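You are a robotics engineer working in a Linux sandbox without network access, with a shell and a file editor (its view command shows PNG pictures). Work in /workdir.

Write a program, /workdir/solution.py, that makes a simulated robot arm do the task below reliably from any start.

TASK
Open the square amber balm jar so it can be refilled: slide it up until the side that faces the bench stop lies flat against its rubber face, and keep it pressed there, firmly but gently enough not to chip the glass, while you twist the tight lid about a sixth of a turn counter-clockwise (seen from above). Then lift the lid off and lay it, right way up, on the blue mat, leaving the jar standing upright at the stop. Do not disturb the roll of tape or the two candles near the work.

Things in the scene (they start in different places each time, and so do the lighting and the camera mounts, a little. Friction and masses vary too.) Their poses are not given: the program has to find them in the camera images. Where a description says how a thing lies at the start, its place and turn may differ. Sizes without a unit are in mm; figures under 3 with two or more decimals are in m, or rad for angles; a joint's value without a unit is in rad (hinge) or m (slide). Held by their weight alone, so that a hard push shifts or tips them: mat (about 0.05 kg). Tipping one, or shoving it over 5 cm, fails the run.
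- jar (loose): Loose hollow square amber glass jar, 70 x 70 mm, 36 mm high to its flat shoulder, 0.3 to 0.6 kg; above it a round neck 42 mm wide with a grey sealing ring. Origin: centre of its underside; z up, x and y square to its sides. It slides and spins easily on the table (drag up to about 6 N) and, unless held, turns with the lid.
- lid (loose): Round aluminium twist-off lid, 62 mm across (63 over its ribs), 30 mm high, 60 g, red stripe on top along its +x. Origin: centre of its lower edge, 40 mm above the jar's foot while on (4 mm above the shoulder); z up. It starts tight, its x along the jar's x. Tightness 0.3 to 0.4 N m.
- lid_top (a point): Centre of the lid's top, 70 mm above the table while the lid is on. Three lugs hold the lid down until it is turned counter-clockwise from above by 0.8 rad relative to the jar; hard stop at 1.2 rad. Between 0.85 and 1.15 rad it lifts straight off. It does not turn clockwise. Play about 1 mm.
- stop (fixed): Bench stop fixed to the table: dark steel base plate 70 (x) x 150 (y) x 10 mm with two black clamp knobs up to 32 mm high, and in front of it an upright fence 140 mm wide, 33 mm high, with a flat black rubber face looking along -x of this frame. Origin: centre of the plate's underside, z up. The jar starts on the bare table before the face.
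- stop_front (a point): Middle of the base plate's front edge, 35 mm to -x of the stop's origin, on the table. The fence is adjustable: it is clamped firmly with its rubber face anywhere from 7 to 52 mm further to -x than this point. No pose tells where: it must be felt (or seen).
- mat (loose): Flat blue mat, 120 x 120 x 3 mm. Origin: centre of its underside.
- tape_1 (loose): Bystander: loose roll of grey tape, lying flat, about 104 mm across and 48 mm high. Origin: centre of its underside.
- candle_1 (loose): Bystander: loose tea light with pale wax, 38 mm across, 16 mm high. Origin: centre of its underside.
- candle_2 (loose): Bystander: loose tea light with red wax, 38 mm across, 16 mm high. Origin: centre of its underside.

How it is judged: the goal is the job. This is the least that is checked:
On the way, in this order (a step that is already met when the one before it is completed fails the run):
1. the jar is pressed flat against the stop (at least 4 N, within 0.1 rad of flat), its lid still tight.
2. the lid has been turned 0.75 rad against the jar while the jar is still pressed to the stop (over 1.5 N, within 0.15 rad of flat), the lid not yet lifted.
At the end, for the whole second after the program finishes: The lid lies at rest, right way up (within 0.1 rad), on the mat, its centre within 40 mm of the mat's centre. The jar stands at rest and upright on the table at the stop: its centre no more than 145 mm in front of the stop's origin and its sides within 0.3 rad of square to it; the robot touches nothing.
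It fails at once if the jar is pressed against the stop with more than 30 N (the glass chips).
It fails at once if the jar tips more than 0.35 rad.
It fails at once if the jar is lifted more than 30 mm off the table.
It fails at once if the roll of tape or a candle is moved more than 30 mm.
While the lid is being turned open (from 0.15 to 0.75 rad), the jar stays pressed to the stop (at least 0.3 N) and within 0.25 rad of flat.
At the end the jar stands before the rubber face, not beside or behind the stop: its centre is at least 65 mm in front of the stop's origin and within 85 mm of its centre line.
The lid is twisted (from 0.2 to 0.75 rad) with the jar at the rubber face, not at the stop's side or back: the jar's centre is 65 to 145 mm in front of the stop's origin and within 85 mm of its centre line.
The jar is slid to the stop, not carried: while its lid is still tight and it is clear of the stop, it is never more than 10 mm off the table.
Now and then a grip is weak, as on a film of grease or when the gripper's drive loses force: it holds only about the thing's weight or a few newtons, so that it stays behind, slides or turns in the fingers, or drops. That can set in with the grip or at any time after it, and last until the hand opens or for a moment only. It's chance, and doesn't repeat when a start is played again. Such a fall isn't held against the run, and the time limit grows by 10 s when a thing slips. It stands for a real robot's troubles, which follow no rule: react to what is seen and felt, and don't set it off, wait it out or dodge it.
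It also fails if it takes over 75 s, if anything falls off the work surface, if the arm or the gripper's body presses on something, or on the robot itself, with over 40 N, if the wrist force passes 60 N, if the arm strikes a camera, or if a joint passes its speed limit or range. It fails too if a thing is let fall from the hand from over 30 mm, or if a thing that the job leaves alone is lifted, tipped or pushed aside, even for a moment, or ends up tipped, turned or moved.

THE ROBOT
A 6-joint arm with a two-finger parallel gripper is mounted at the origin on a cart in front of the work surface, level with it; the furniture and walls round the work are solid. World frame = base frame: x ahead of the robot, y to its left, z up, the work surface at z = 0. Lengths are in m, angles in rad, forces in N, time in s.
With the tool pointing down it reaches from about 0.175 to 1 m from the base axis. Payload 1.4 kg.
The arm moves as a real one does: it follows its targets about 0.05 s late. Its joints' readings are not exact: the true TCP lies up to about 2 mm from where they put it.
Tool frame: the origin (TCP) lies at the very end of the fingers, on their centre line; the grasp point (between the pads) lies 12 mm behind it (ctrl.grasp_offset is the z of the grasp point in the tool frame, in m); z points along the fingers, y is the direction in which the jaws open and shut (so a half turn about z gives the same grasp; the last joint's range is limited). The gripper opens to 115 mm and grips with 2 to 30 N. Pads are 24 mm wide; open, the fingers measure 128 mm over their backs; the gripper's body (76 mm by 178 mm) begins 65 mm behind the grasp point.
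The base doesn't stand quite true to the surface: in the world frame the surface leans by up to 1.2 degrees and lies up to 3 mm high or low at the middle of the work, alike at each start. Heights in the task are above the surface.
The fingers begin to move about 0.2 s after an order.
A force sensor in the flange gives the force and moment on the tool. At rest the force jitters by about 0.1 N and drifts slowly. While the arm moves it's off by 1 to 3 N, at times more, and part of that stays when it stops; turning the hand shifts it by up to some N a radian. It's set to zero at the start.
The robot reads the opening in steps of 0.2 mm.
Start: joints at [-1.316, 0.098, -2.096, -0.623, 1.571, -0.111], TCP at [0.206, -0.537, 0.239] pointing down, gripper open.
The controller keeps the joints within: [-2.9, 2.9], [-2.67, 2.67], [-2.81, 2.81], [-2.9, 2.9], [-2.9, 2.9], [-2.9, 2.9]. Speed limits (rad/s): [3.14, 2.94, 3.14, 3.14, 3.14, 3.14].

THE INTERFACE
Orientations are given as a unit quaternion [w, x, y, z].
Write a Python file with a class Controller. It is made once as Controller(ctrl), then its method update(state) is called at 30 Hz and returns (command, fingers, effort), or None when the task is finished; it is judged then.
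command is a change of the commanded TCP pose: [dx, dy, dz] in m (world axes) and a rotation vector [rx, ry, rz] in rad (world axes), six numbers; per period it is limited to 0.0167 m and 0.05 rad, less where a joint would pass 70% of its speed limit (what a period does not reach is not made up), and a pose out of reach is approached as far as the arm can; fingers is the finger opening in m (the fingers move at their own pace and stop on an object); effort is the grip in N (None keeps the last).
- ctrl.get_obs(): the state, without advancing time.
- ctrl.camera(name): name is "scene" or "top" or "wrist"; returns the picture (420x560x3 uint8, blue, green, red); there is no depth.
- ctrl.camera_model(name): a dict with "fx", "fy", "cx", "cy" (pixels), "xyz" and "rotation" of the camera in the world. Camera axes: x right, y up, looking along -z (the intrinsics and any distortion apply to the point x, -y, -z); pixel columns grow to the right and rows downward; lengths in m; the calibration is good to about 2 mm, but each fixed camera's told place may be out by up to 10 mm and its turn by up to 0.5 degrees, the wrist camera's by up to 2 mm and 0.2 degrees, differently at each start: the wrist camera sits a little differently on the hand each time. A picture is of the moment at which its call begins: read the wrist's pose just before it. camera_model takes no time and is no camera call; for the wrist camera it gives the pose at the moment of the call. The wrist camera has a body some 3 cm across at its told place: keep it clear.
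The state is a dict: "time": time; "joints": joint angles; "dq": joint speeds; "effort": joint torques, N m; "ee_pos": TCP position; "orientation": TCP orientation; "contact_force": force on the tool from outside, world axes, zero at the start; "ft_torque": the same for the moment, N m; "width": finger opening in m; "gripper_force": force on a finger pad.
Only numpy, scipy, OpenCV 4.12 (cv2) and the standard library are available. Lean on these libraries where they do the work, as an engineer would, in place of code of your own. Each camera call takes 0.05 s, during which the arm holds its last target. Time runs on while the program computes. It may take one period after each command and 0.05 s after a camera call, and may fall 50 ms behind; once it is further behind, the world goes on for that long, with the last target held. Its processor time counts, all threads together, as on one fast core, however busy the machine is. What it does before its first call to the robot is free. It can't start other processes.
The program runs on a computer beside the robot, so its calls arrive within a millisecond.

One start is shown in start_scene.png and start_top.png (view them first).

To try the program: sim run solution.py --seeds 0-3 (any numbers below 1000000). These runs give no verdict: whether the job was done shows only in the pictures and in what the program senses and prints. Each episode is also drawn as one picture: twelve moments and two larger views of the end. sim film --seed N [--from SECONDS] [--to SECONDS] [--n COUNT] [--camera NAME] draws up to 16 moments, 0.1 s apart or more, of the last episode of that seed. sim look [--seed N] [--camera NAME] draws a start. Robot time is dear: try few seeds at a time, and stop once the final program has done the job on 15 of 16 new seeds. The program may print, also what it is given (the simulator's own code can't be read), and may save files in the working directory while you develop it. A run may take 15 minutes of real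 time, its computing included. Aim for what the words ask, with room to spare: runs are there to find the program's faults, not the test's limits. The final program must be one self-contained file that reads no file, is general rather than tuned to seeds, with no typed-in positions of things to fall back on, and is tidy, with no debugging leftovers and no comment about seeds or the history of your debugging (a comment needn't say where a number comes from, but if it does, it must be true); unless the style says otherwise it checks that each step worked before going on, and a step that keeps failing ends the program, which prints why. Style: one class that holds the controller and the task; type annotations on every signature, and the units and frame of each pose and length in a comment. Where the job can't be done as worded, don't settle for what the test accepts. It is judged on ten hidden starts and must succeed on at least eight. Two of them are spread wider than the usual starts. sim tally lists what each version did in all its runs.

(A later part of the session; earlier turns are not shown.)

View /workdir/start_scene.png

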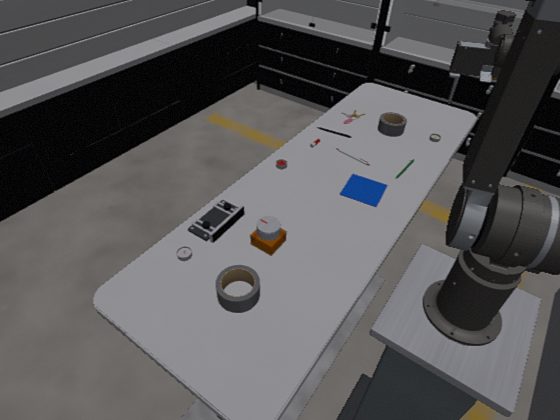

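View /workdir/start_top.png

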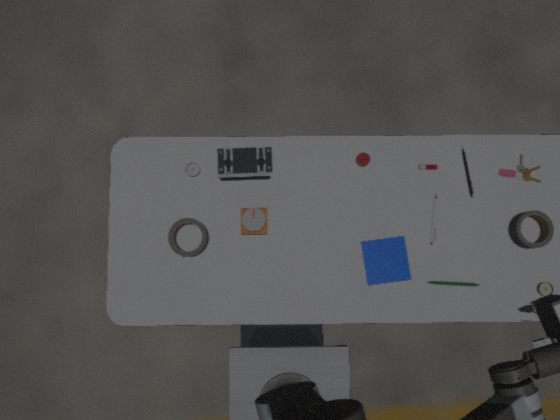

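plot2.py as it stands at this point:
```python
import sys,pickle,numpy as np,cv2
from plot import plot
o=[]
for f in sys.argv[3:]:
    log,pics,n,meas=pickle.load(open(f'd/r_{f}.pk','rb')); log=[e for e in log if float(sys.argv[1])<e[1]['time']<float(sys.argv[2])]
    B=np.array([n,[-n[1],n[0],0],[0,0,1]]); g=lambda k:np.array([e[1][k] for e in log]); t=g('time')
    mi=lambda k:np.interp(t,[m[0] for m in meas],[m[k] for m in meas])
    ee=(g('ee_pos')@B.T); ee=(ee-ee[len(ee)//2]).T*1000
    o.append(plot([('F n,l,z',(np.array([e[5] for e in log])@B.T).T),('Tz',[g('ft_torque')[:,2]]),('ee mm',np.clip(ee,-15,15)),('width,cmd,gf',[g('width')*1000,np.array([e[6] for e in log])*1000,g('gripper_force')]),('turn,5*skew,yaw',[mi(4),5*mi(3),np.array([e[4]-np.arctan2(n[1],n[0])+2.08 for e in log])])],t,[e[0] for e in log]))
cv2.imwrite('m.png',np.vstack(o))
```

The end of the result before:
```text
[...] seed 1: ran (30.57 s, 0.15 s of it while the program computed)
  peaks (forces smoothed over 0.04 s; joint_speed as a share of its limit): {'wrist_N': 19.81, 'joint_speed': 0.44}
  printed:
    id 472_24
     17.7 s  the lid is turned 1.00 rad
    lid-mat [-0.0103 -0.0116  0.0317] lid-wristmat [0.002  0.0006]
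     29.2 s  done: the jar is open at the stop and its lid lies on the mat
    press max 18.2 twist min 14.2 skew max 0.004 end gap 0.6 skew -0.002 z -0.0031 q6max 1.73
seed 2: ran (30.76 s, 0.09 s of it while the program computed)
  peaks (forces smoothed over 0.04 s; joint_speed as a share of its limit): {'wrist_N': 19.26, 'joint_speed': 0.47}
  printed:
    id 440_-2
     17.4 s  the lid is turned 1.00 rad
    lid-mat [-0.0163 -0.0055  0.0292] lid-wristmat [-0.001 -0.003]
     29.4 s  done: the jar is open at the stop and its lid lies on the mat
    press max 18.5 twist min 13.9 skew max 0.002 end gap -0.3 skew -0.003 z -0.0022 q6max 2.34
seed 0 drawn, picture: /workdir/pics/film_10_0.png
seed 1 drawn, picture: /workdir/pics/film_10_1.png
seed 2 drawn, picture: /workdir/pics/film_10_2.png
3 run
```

```bash
cd /workdir; python3 -c "
import pickle,numpy as np
np.set_printoptions(precision=4,suppress=True)
log,pics,n,meas=pickle.load(open('d/r_440_-2.pk','rb'))
for e in log[::25]: print(round(e[1]['time'],1),e[0],e[2],e[2]-e[1]['ee_pos'],round(e[3]-e[4],3))
"; python3 plot2.py 6 30 440_22 440_-2
```

View /workdir/m.png

View /workdir/pics/film_10_2.png

```text
0.0 survey [ 0.2056 -0.536   0.2377] [ 0.0001  0.0002 -0.    ] -0.0
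1.0 survey [ 0.2631 -0.4223  0.2362] [ 0.0093  0.0186 -0.0011] -0.019
1.8 survey [ 0.3858 -0.1797  0.233 ] [ 0.0122  0.0235 -0.0021] -0.025
2.6 survey [0.4841 0.0146 0.2304] [ 0.0069  0.011  -0.0013] -0.014
3.5 find_jar [0.4936 0.0402 0.2181] [-0.0061 -0.0032 -0.0127] 0.037
4.4 survey [ 0.44  -0.002  0.105] [-0.0023  0.0013 -0.0033] -0.001
5.2 survey [ 0.4307 -0.0025  0.1031] [-0.0026  0.0001 -0.0025] -0.089
6.1 find_jar [ 0.4279 -0.0026  0.1025] [-0.0006  0.0008 -0.0016] -0.069
7.0 grip_lid [ 0.4307 -0.0023  0.0798] [0.0015 0.0011 0.0021] 0.001
7.8 grip_lid [ 0.4304 -0.0012  0.0411] [0.0008 0.0006 0.0007] 0.0
8.6 grip_lid [ 0.4303 -0.0015  0.0416] [-0.0008  0.0006 -0.0015] -0.0
9.7 slide_jar [0.4536 0.0015 0.042 ] [ 0.0066  0.0016 -0.0003] 0.014
10.7 slide_jar [0.4949 0.0069 0.0413] [-0.0001  0.0008 -0.0008] 0.0
11.7 press_jar [0.4999 0.0055 0.0409] [ 0.0004  0.0005 -0.0009] -0.0
12.8 press_jar [0.5048 0.0045 0.041 ] [ 0.0015  0.0003 -0.0001] 0.0
13.8 press_jar [0.5062 0.0049 0.0426] [0.0027 0.0006 0.0014] 0.001
14.9 turn_lid [0.5067 0.0053 0.0434] [0.0034 0.0006 0.002 ] 0.037
15.9 turn_lid [0.5059 0.0058 0.0439] [0.0035 0.0005 0.0023] 0.037
17.0 turn_lid [0.5052 0.0056 0.0443] [0.0039 0.0005 0.0024] 0.024
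17.9 unload [0.5026 0.0052 0.0446] [0.0012 0.0009 0.0011] 0.0
18.9 lift_lid [0.501  0.0057 0.0604] [-0.0009  0.0012 -0.0009] 0.0
19.9 lift_lid [0.5008 0.0059 0.0835] [-0.0003  0.0009  0.0005] -0.0
20.9 lay_lid [ 0.5161 -0.0945  0.0844] [ 0.0034 -0.0213 -0.001 ] -0.001
21.7 lay_lid [ 0.5463 -0.2928  0.0844] [ 0.0009 -0.0045 -0.0006] 0.002
22.6 lay_lid [ 0.5468 -0.296   0.0471] [ 0.0004  0.0003 -0.0052] -0.0
23.4 lay_lid [ 0.5468 -0.296   0.022 ] [-0.0002  0.0007 -0.0016] -0.0
24.3 lay_lid [ 0.5468 -0.296   0.0154] [-0.0002  0.0007 -0.0015] -0.0
25.1 lay_lid [ 0.5468 -0.296   0.0087] [-0.0002  0.0007 -0.0015] -0.0
25.9 lay_lid [ 0.5468 -0.296   0.002 ] [-0.0002  0.0007 -0.0015] -0.0
26.8 let_go [ 0.5467 -0.2959  0.0078] [-0.0005  0.001   0.0042] -0.0
27.6 let_go [ 0.5467 -0.2959  0.1028] [0.0007 0.0002 0.0012] 0.0
28.4 find_lid [ 0.5595 -0.2553  0.2278] [ 0.0003 -0.      0.0014] -0.001
29.3 find_lid [ 0.5426 -0.2897  0.1028] [0.001  0.0009 0.0011] 0.002
```

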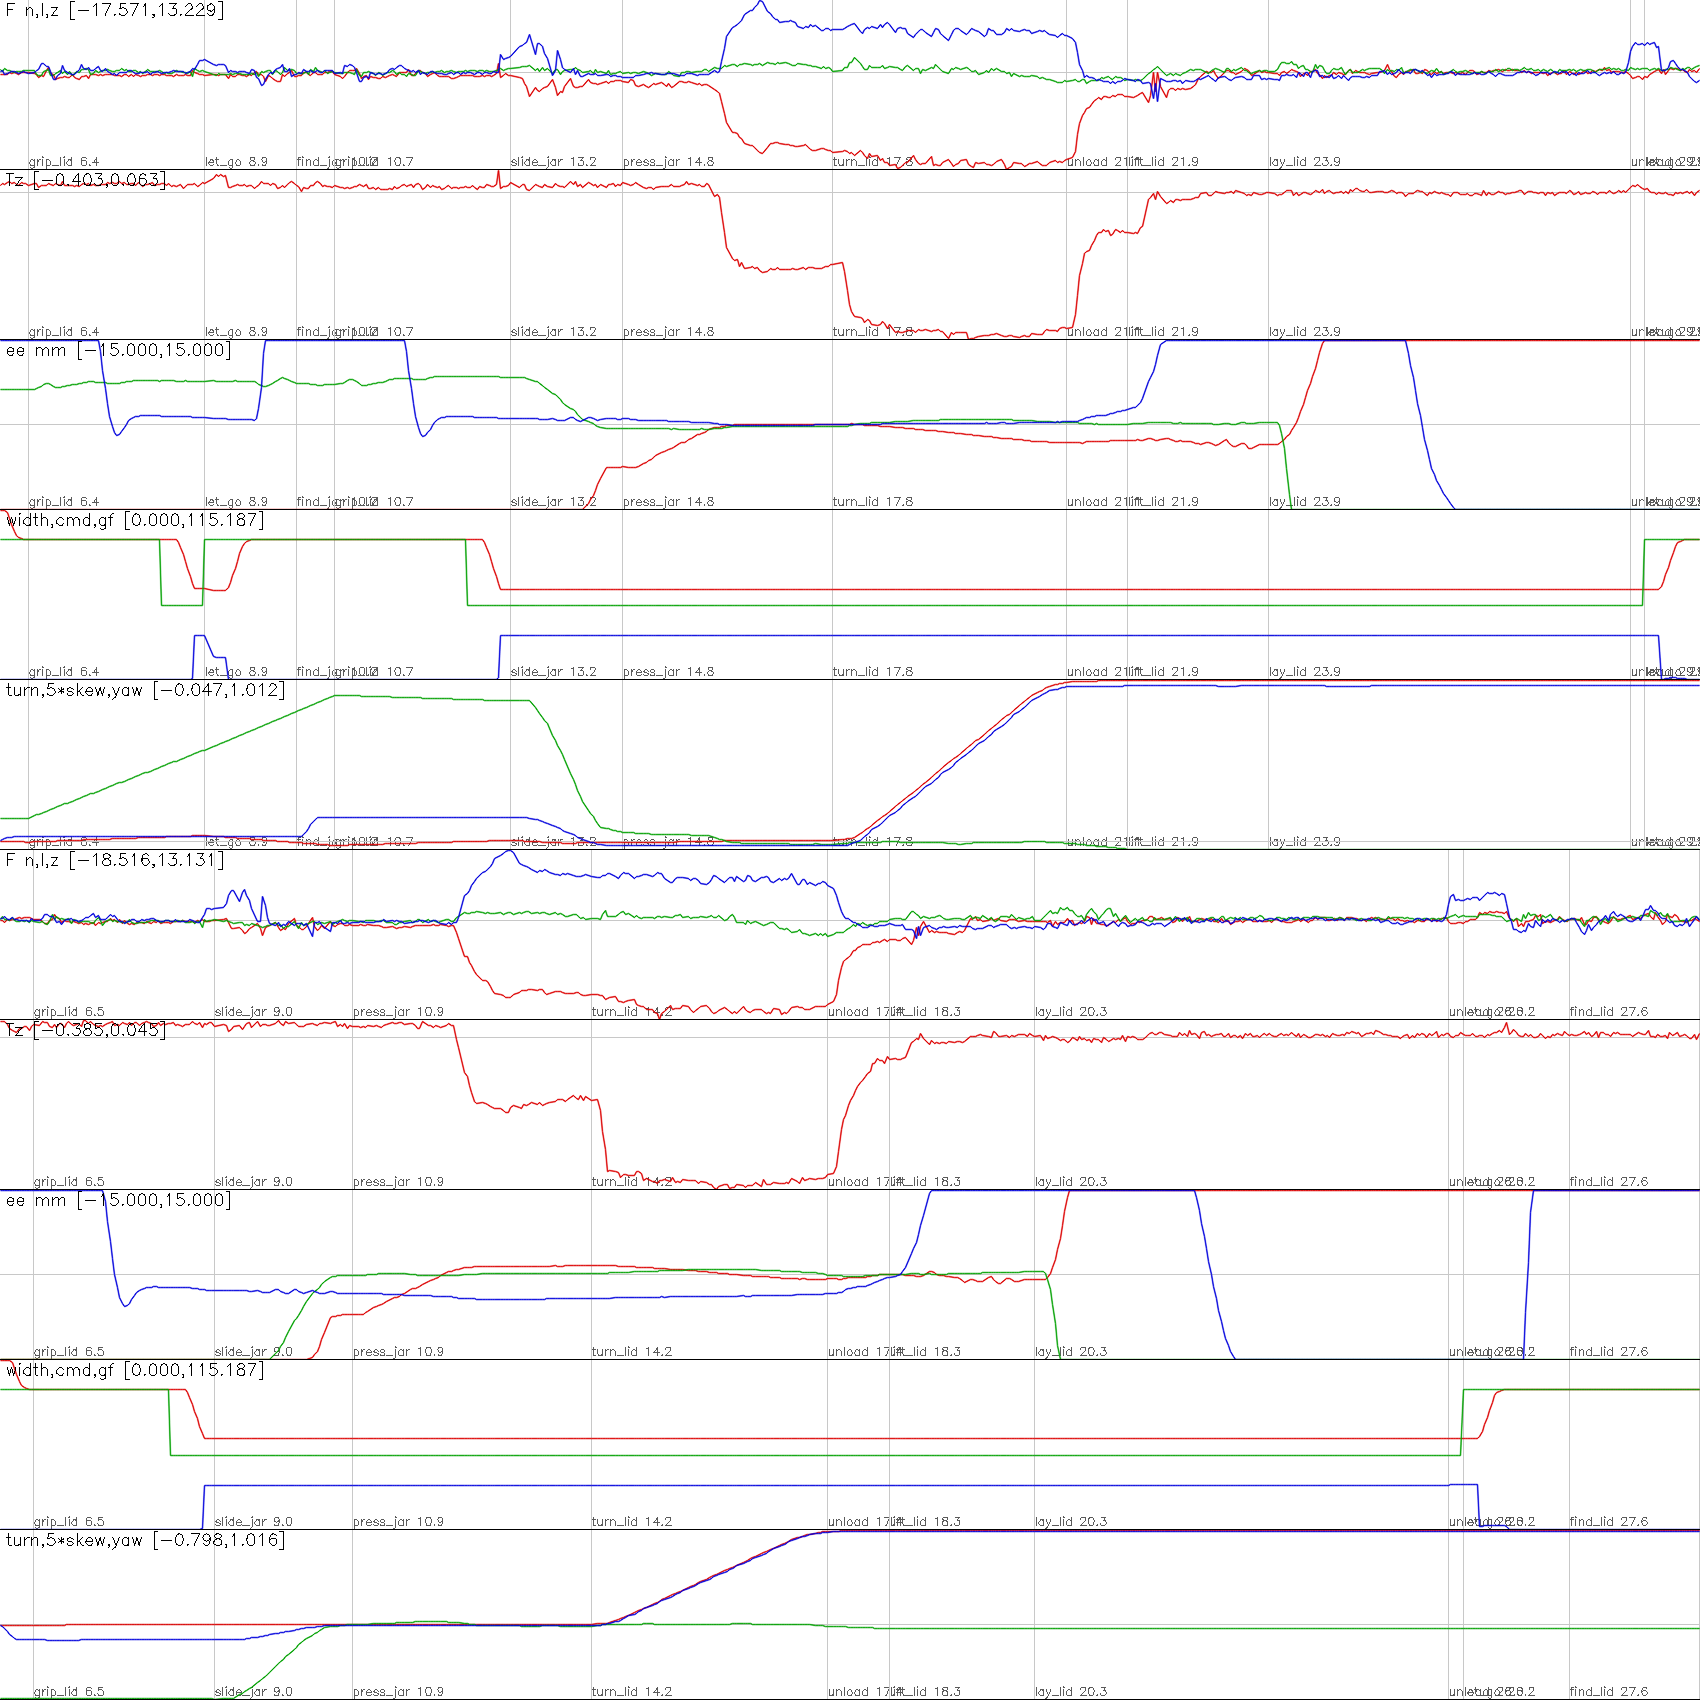

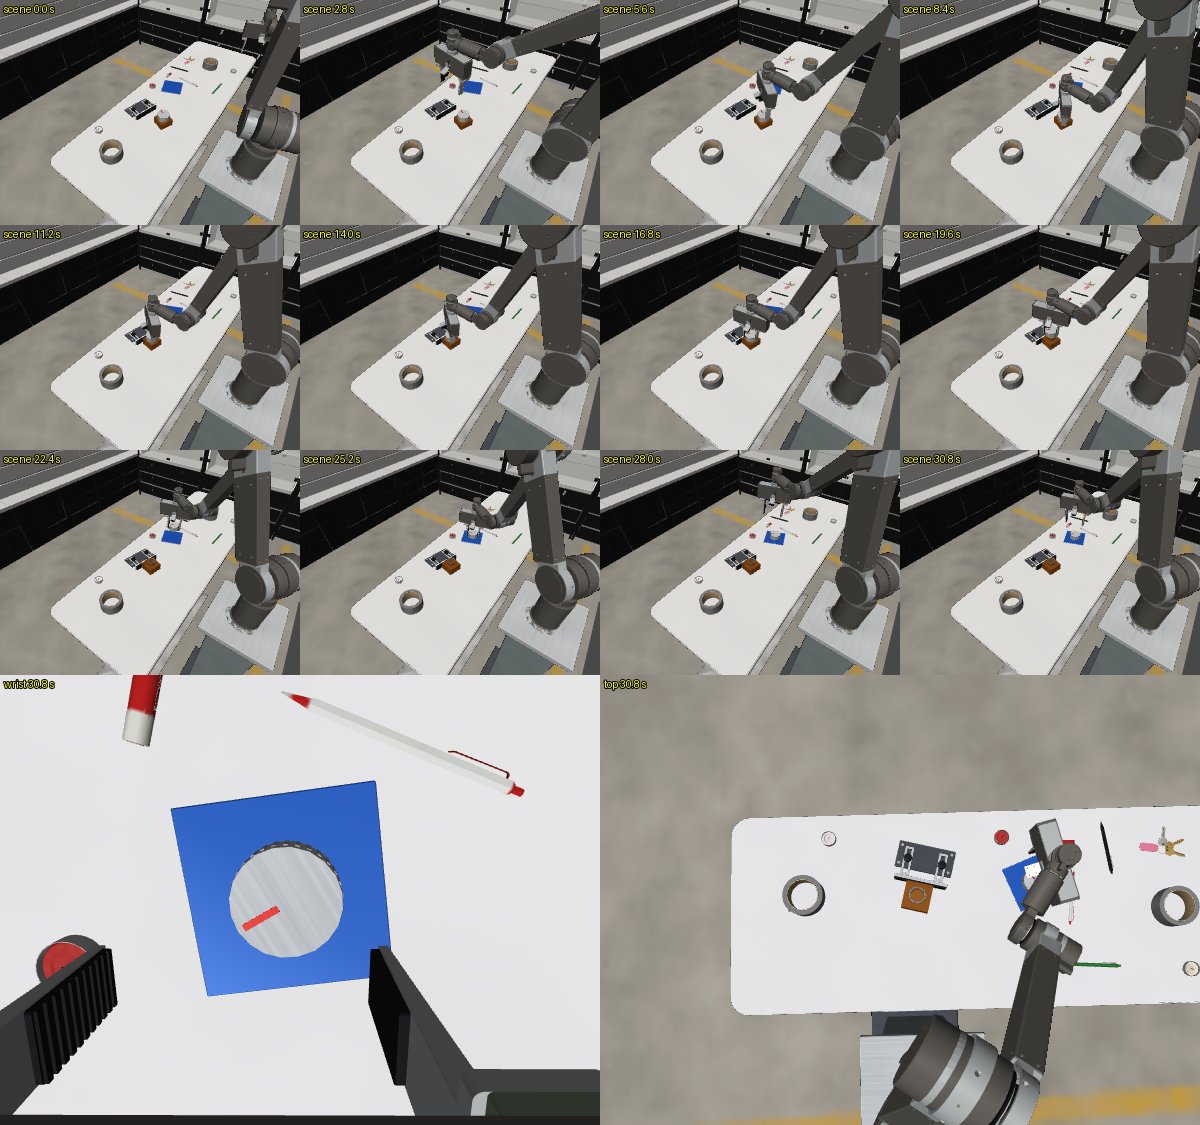

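```bash
cd /workdir; sim film --seed 2 --from 25.6 --to 28 --n 12 --camera wrist; sim film --seed 0 --from 8.0 --to 9.6 --n 12 --camera wrist;  python3 -c "
import pickle,numpy as np
np.set_printoptions(precision=4,suppress=True,linewidth=200)
log,pics,n,meas=pickle.load(open('d/r_440_-2.pk','rb'))
for e in log:
  if 25.8<e[1]['time']<27.1: print(round(e[1]['time'],2),e[0],e[1]['ee_pos'],e[5].round(1),round(e[1]['width'],4),round(e[1]['gripper_force'],1))
log,pics,n,meas=pickle.load(open('d/r_440_22.pk','rb'))
for e in log:
  if 8.5<e[1]['time']<9.4: print(round(e[1]['time'],2),e[0],e[1]['ee_pos'],e[5].round(1),round(e[1]['width'],4),round(e[1]['gripper_force'],1))
for m in meas[:5]: print(m)
"
```

```text
picture: /workdir/pics/part_0_2.png
picture: /workdir/pics/part_1_0.png
25.82 lay_lid [ 0.547  -0.2967  0.0043] [-0.1  0.3 -0. ] 0.0614 29.9
25.86 lay_lid [ 0.547  -0.2967  0.004 ] [ 0.3  0.1 -0.3] 0.0614 29.9
25.89 lay_lid [ 0.547  -0.2967  0.0038] [ 0.4  0.5 -0.1] 0.0614 29.9
25.93 lay_lid [ 0.547  -0.2967  0.0035] [0.6 0.2 1. ] 0.0614 29.9
25.96 unload [ 0.5471 -0.2968  0.0034] [-0.2  0.6  2.9] 0.0614 30.0
25.99 unload [ 0.5473 -0.297   0.0033] [-0.4  0.7  4.4] 0.0614 30.5
26.02 unload [ 0.5474 -0.297   0.0033] [-0.5  1.1  4.8] 0.0614 30.6
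26.06 unload [ 0.5474 -0.2971  0.0033] [-0.3  1.1  3.6] 0.0614 30.3
26.09 unload [ 0.5475 -0.2971  0.0034] [-0.4  0.6  3.9] 0.0614 30.3
26.12 unload [ 0.5474 -0.2971  0.0033] [-0.3  0.8  3.6] 0.0614 30.3
26.16 let_go [ 0.5475 -0.2971  0.0034] [-0.4  0.9  3.6] 0.0614 30.3
26.19 let_go [ 0.5475 -0.2971  0.0034] [-0.1  0.8  3.8] 0.0614 30.3
26.23 let_go [ 0.5475 -0.2971  0.0034] [-0.1  0.8  4.1] 0.0614 30.4
26.26 let_go [ 0.5475 -0.2971  0.0033] [0.3 0.6 3.9] 0.0614 30.4
26.29 let_go [ 0.5475 -0.297   0.0034] [0.2 0.6 4.2] 0.0614 30.4
26.32 let_go [ 0.5475 -0.2971  0.0033] [0.2 0.6 4.2] 0.0614 30.5
26.36 let_go [ 0.5475 -0.2971  0.0034] [0.7 0.4 4.3] 0.0614 30.5
26.39 let_go [ 0.5474 -0.297   0.0033] [1.6 0.6 3.7] 0.063 1.9
26.43 let_go [ 0.5475 -0.297   0.0033] [1.3 0.7 4.2] 0.0666 1.9
26.46 let_go [ 0.5475 -0.2971  0.0034] [1.7 0.6 4.6] 0.071 2.1
26.49 let_go [ 0.5475 -0.2971  0.0034] [1.5 0.6 5.1] 0.076 2.4
26.52 let_go [ 0.5475 -0.2971  0.0035] [1.8 0.7 5.1] 0.0811 2.3
26.56 let_go [ 0.5475 -0.2971  0.0035] [1.6 0.5 5. ] 0.0863 2.3
26.59 let_go [ 0.5475 -0.2971  0.0035] [1.6 0.4 5.1] 0.0907 2.4
26.62 let_go [ 0.5475 -0.2971  0.0036] [1.6 0.3 5. ] 0.0927 2.3
26.66 let_go [ 0.5475 -0.2971  0.0036] [1.5 0.3 4.7] 0.0939 2.2
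26.69 let_go [ 0.5475 -0.2971  0.0036] [1.6 0.2 5. ] 0.0943 2.3
26.73 let_go [ 0.5474 -0.297   0.0036] [ 1.3 -0.1  4.8] 0.0948 2.4
26.76 let_go [ 0.5472 -0.2969  0.0036] [ 1.6 -0.6  3. ] 0.0948 1.4
26.79 let_go [ 0.5465 -0.2964  0.0037] [ 0.3 -0.1  0.4] 0.095 0.0
26.82 let_go [ 0.5455 -0.2957  0.0045] [ 0.1  0.  -0.2] 0.095 0.0
26.86 let_go [ 0.5446 -0.2951  0.0067] [-0.3 -0.1 -1.7] 0.095 0.0
26.89 let_go [ 0.5441 -0.2948  0.0106] [ 0.5  0.2 -1.7] 0.095 0.0
26.93 let_go [ 0.5439 -0.2946  0.0161] [-1.1  0.4 -2.2] 0.095 0.0
26.96 let_go [ 0.5439 -0.2947  0.0228] [-0.7  0.  -2.3] 0.095 0.0
26.99 let_go [ 0.5442 -0.2948  0.0305] [-1.   1.3 -1.9] 0.095 0.0
27.02 let_go [ 0.5445 -0.295   0.0388] [-0.1  0.3 -2.2] 0.095 0.0
27.06 let_go [ 0.5449 -0.2953  0.0476] [ 0.1  1.4 -0.6] 0.095 0.0
27.09 let_go [ 0.5453 -0.2956  0.0565] [ 0.1  0.8 -1.2] 0.095 0.0
8.53 grip_lid [0.4345 0.0237 0.044 ] [-0.5  0.4  0.2] 0.0932 0.0
8.57 grip_lid [0.4345 0.0236 0.044 ] [-0.4  0.4  0.2] 0.0895 0.0
8.6 grip_lid [0.4345 0.0237 0.044 ] [-0.5  0.2  0.3] 0.0852 0.0
8.63 grip_lid [0.4345 0.0237 0.044 ] [-0.4  0.1 -0.1] 0.0804 0.0
8.67 grip_lid [0.4344 0.0237 0.0439] [-0.6  0.   0.1] 0.0751 0.0
8.7 grip_lid [0.4344 0.0237 0.0439] [-0.4  0.3  0.2] 0.0701 0.0
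8.73 grip_lid [0.4344 0.0236 0.0438] [ 0.1 -0.7  0.8] 0.0648 0.2
8.77 grip_lid [0.4345 0.0236 0.0438] [0.3 0.7 0.6] 0.0614 29.9
8.8 grip_lid [0.4345 0.0236 0.0438] [-0.1  0.3  1.6] 0.0614 29.9
8.83 grip_lid [0.4344 0.0236 0.0438] [-0.3  0.3  2.1] 0.0614 29.9
8.87 grip_lid [0.4345 0.0236 0.0438] [-0.3  0.4  2.3] 0.0614 29.9
8.9 let_go [0.4344 0.0236 0.0438] [-0.4  0.4  2.4] 0.0614 29.9
9.03 let_go [0.4343 0.0237 0.0436] [-0.4 -0.2  1.5] 0.0605 15.0
9.07 let_go [0.4343 0.0237 0.0435] [-0.5 -0.3  1.3] 0.0605 14.9
9.1 let_go [0.4343 0.0237 0.0435] [-0.5  0.   1.5] 0.0605 14.9
9.13 let_go [0.4343 0.0237 0.0435] [-0.5 -0.2  1.5] 0.0605 14.9
9.17 let_go [0.4343 0.0237 0.0435] [-0.4 -0.2  1.5] 0.0605 14.9
9.2 let_go [0.4343 0.0237 0.0435] [-0.4 -0.2  1.4] 0.0605 14.9
9.23 let_go [0.4342 0.0237 0.0435] [-1.1  0.  -0. ] 0.0623 0.0
9.27 let_go [0.4342 0.0237 0.0435] [-0.4  0.   0.4] 0.066 0.0
9.3 let_go [0.4342 0.0238 0.0435] [-0.8 -0.1  0.2] 0.0703 0.0
9.33 let_go [0.4342 0.0238 0.0435] [-0.6  0.1  0.2] 0.0751 0.0
9.37 let_go [0.4342 0.0238 0.0434] [-0.4 -0.1  0. ] 0.0804 0.0
(4.3, True, array([ 0.4323,  0.0235, -0.0017]), np.float64(0.027936209709228166), np.float64(0.0024167025985515345), np.float64(0.05461052571086329))
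(6.4167, True, array([ 0.4342,  0.0237, -0.0013]), np.float64(0.029339120104802774), np.float64(-0.002881872055795931), np.float64(0.052795991756548324))
(8.9, True, array([ 0.4323,  0.0244, -0.0013]), np.float64(0.11462538382996268), np.float64(0.03763417561663829), np.float64(0.05481875168365513))
(10.7333, True, array([ 0.4322,  0.0249, -0.0014]), np.float64(0.18348445869068097), np.float64(-0.024099974188678264), np.float64(0.05506556911444606))
(13.2167, True, array([ 0.4301,  0.0251, -0.0014]), np.float64(0.17627395712557625), np.float64(0.007649840356806603), np.float64(0.0571654940167895))
```

View /workdir/pics/part_0_2.png

View /workdir/pics/part_1_0.png

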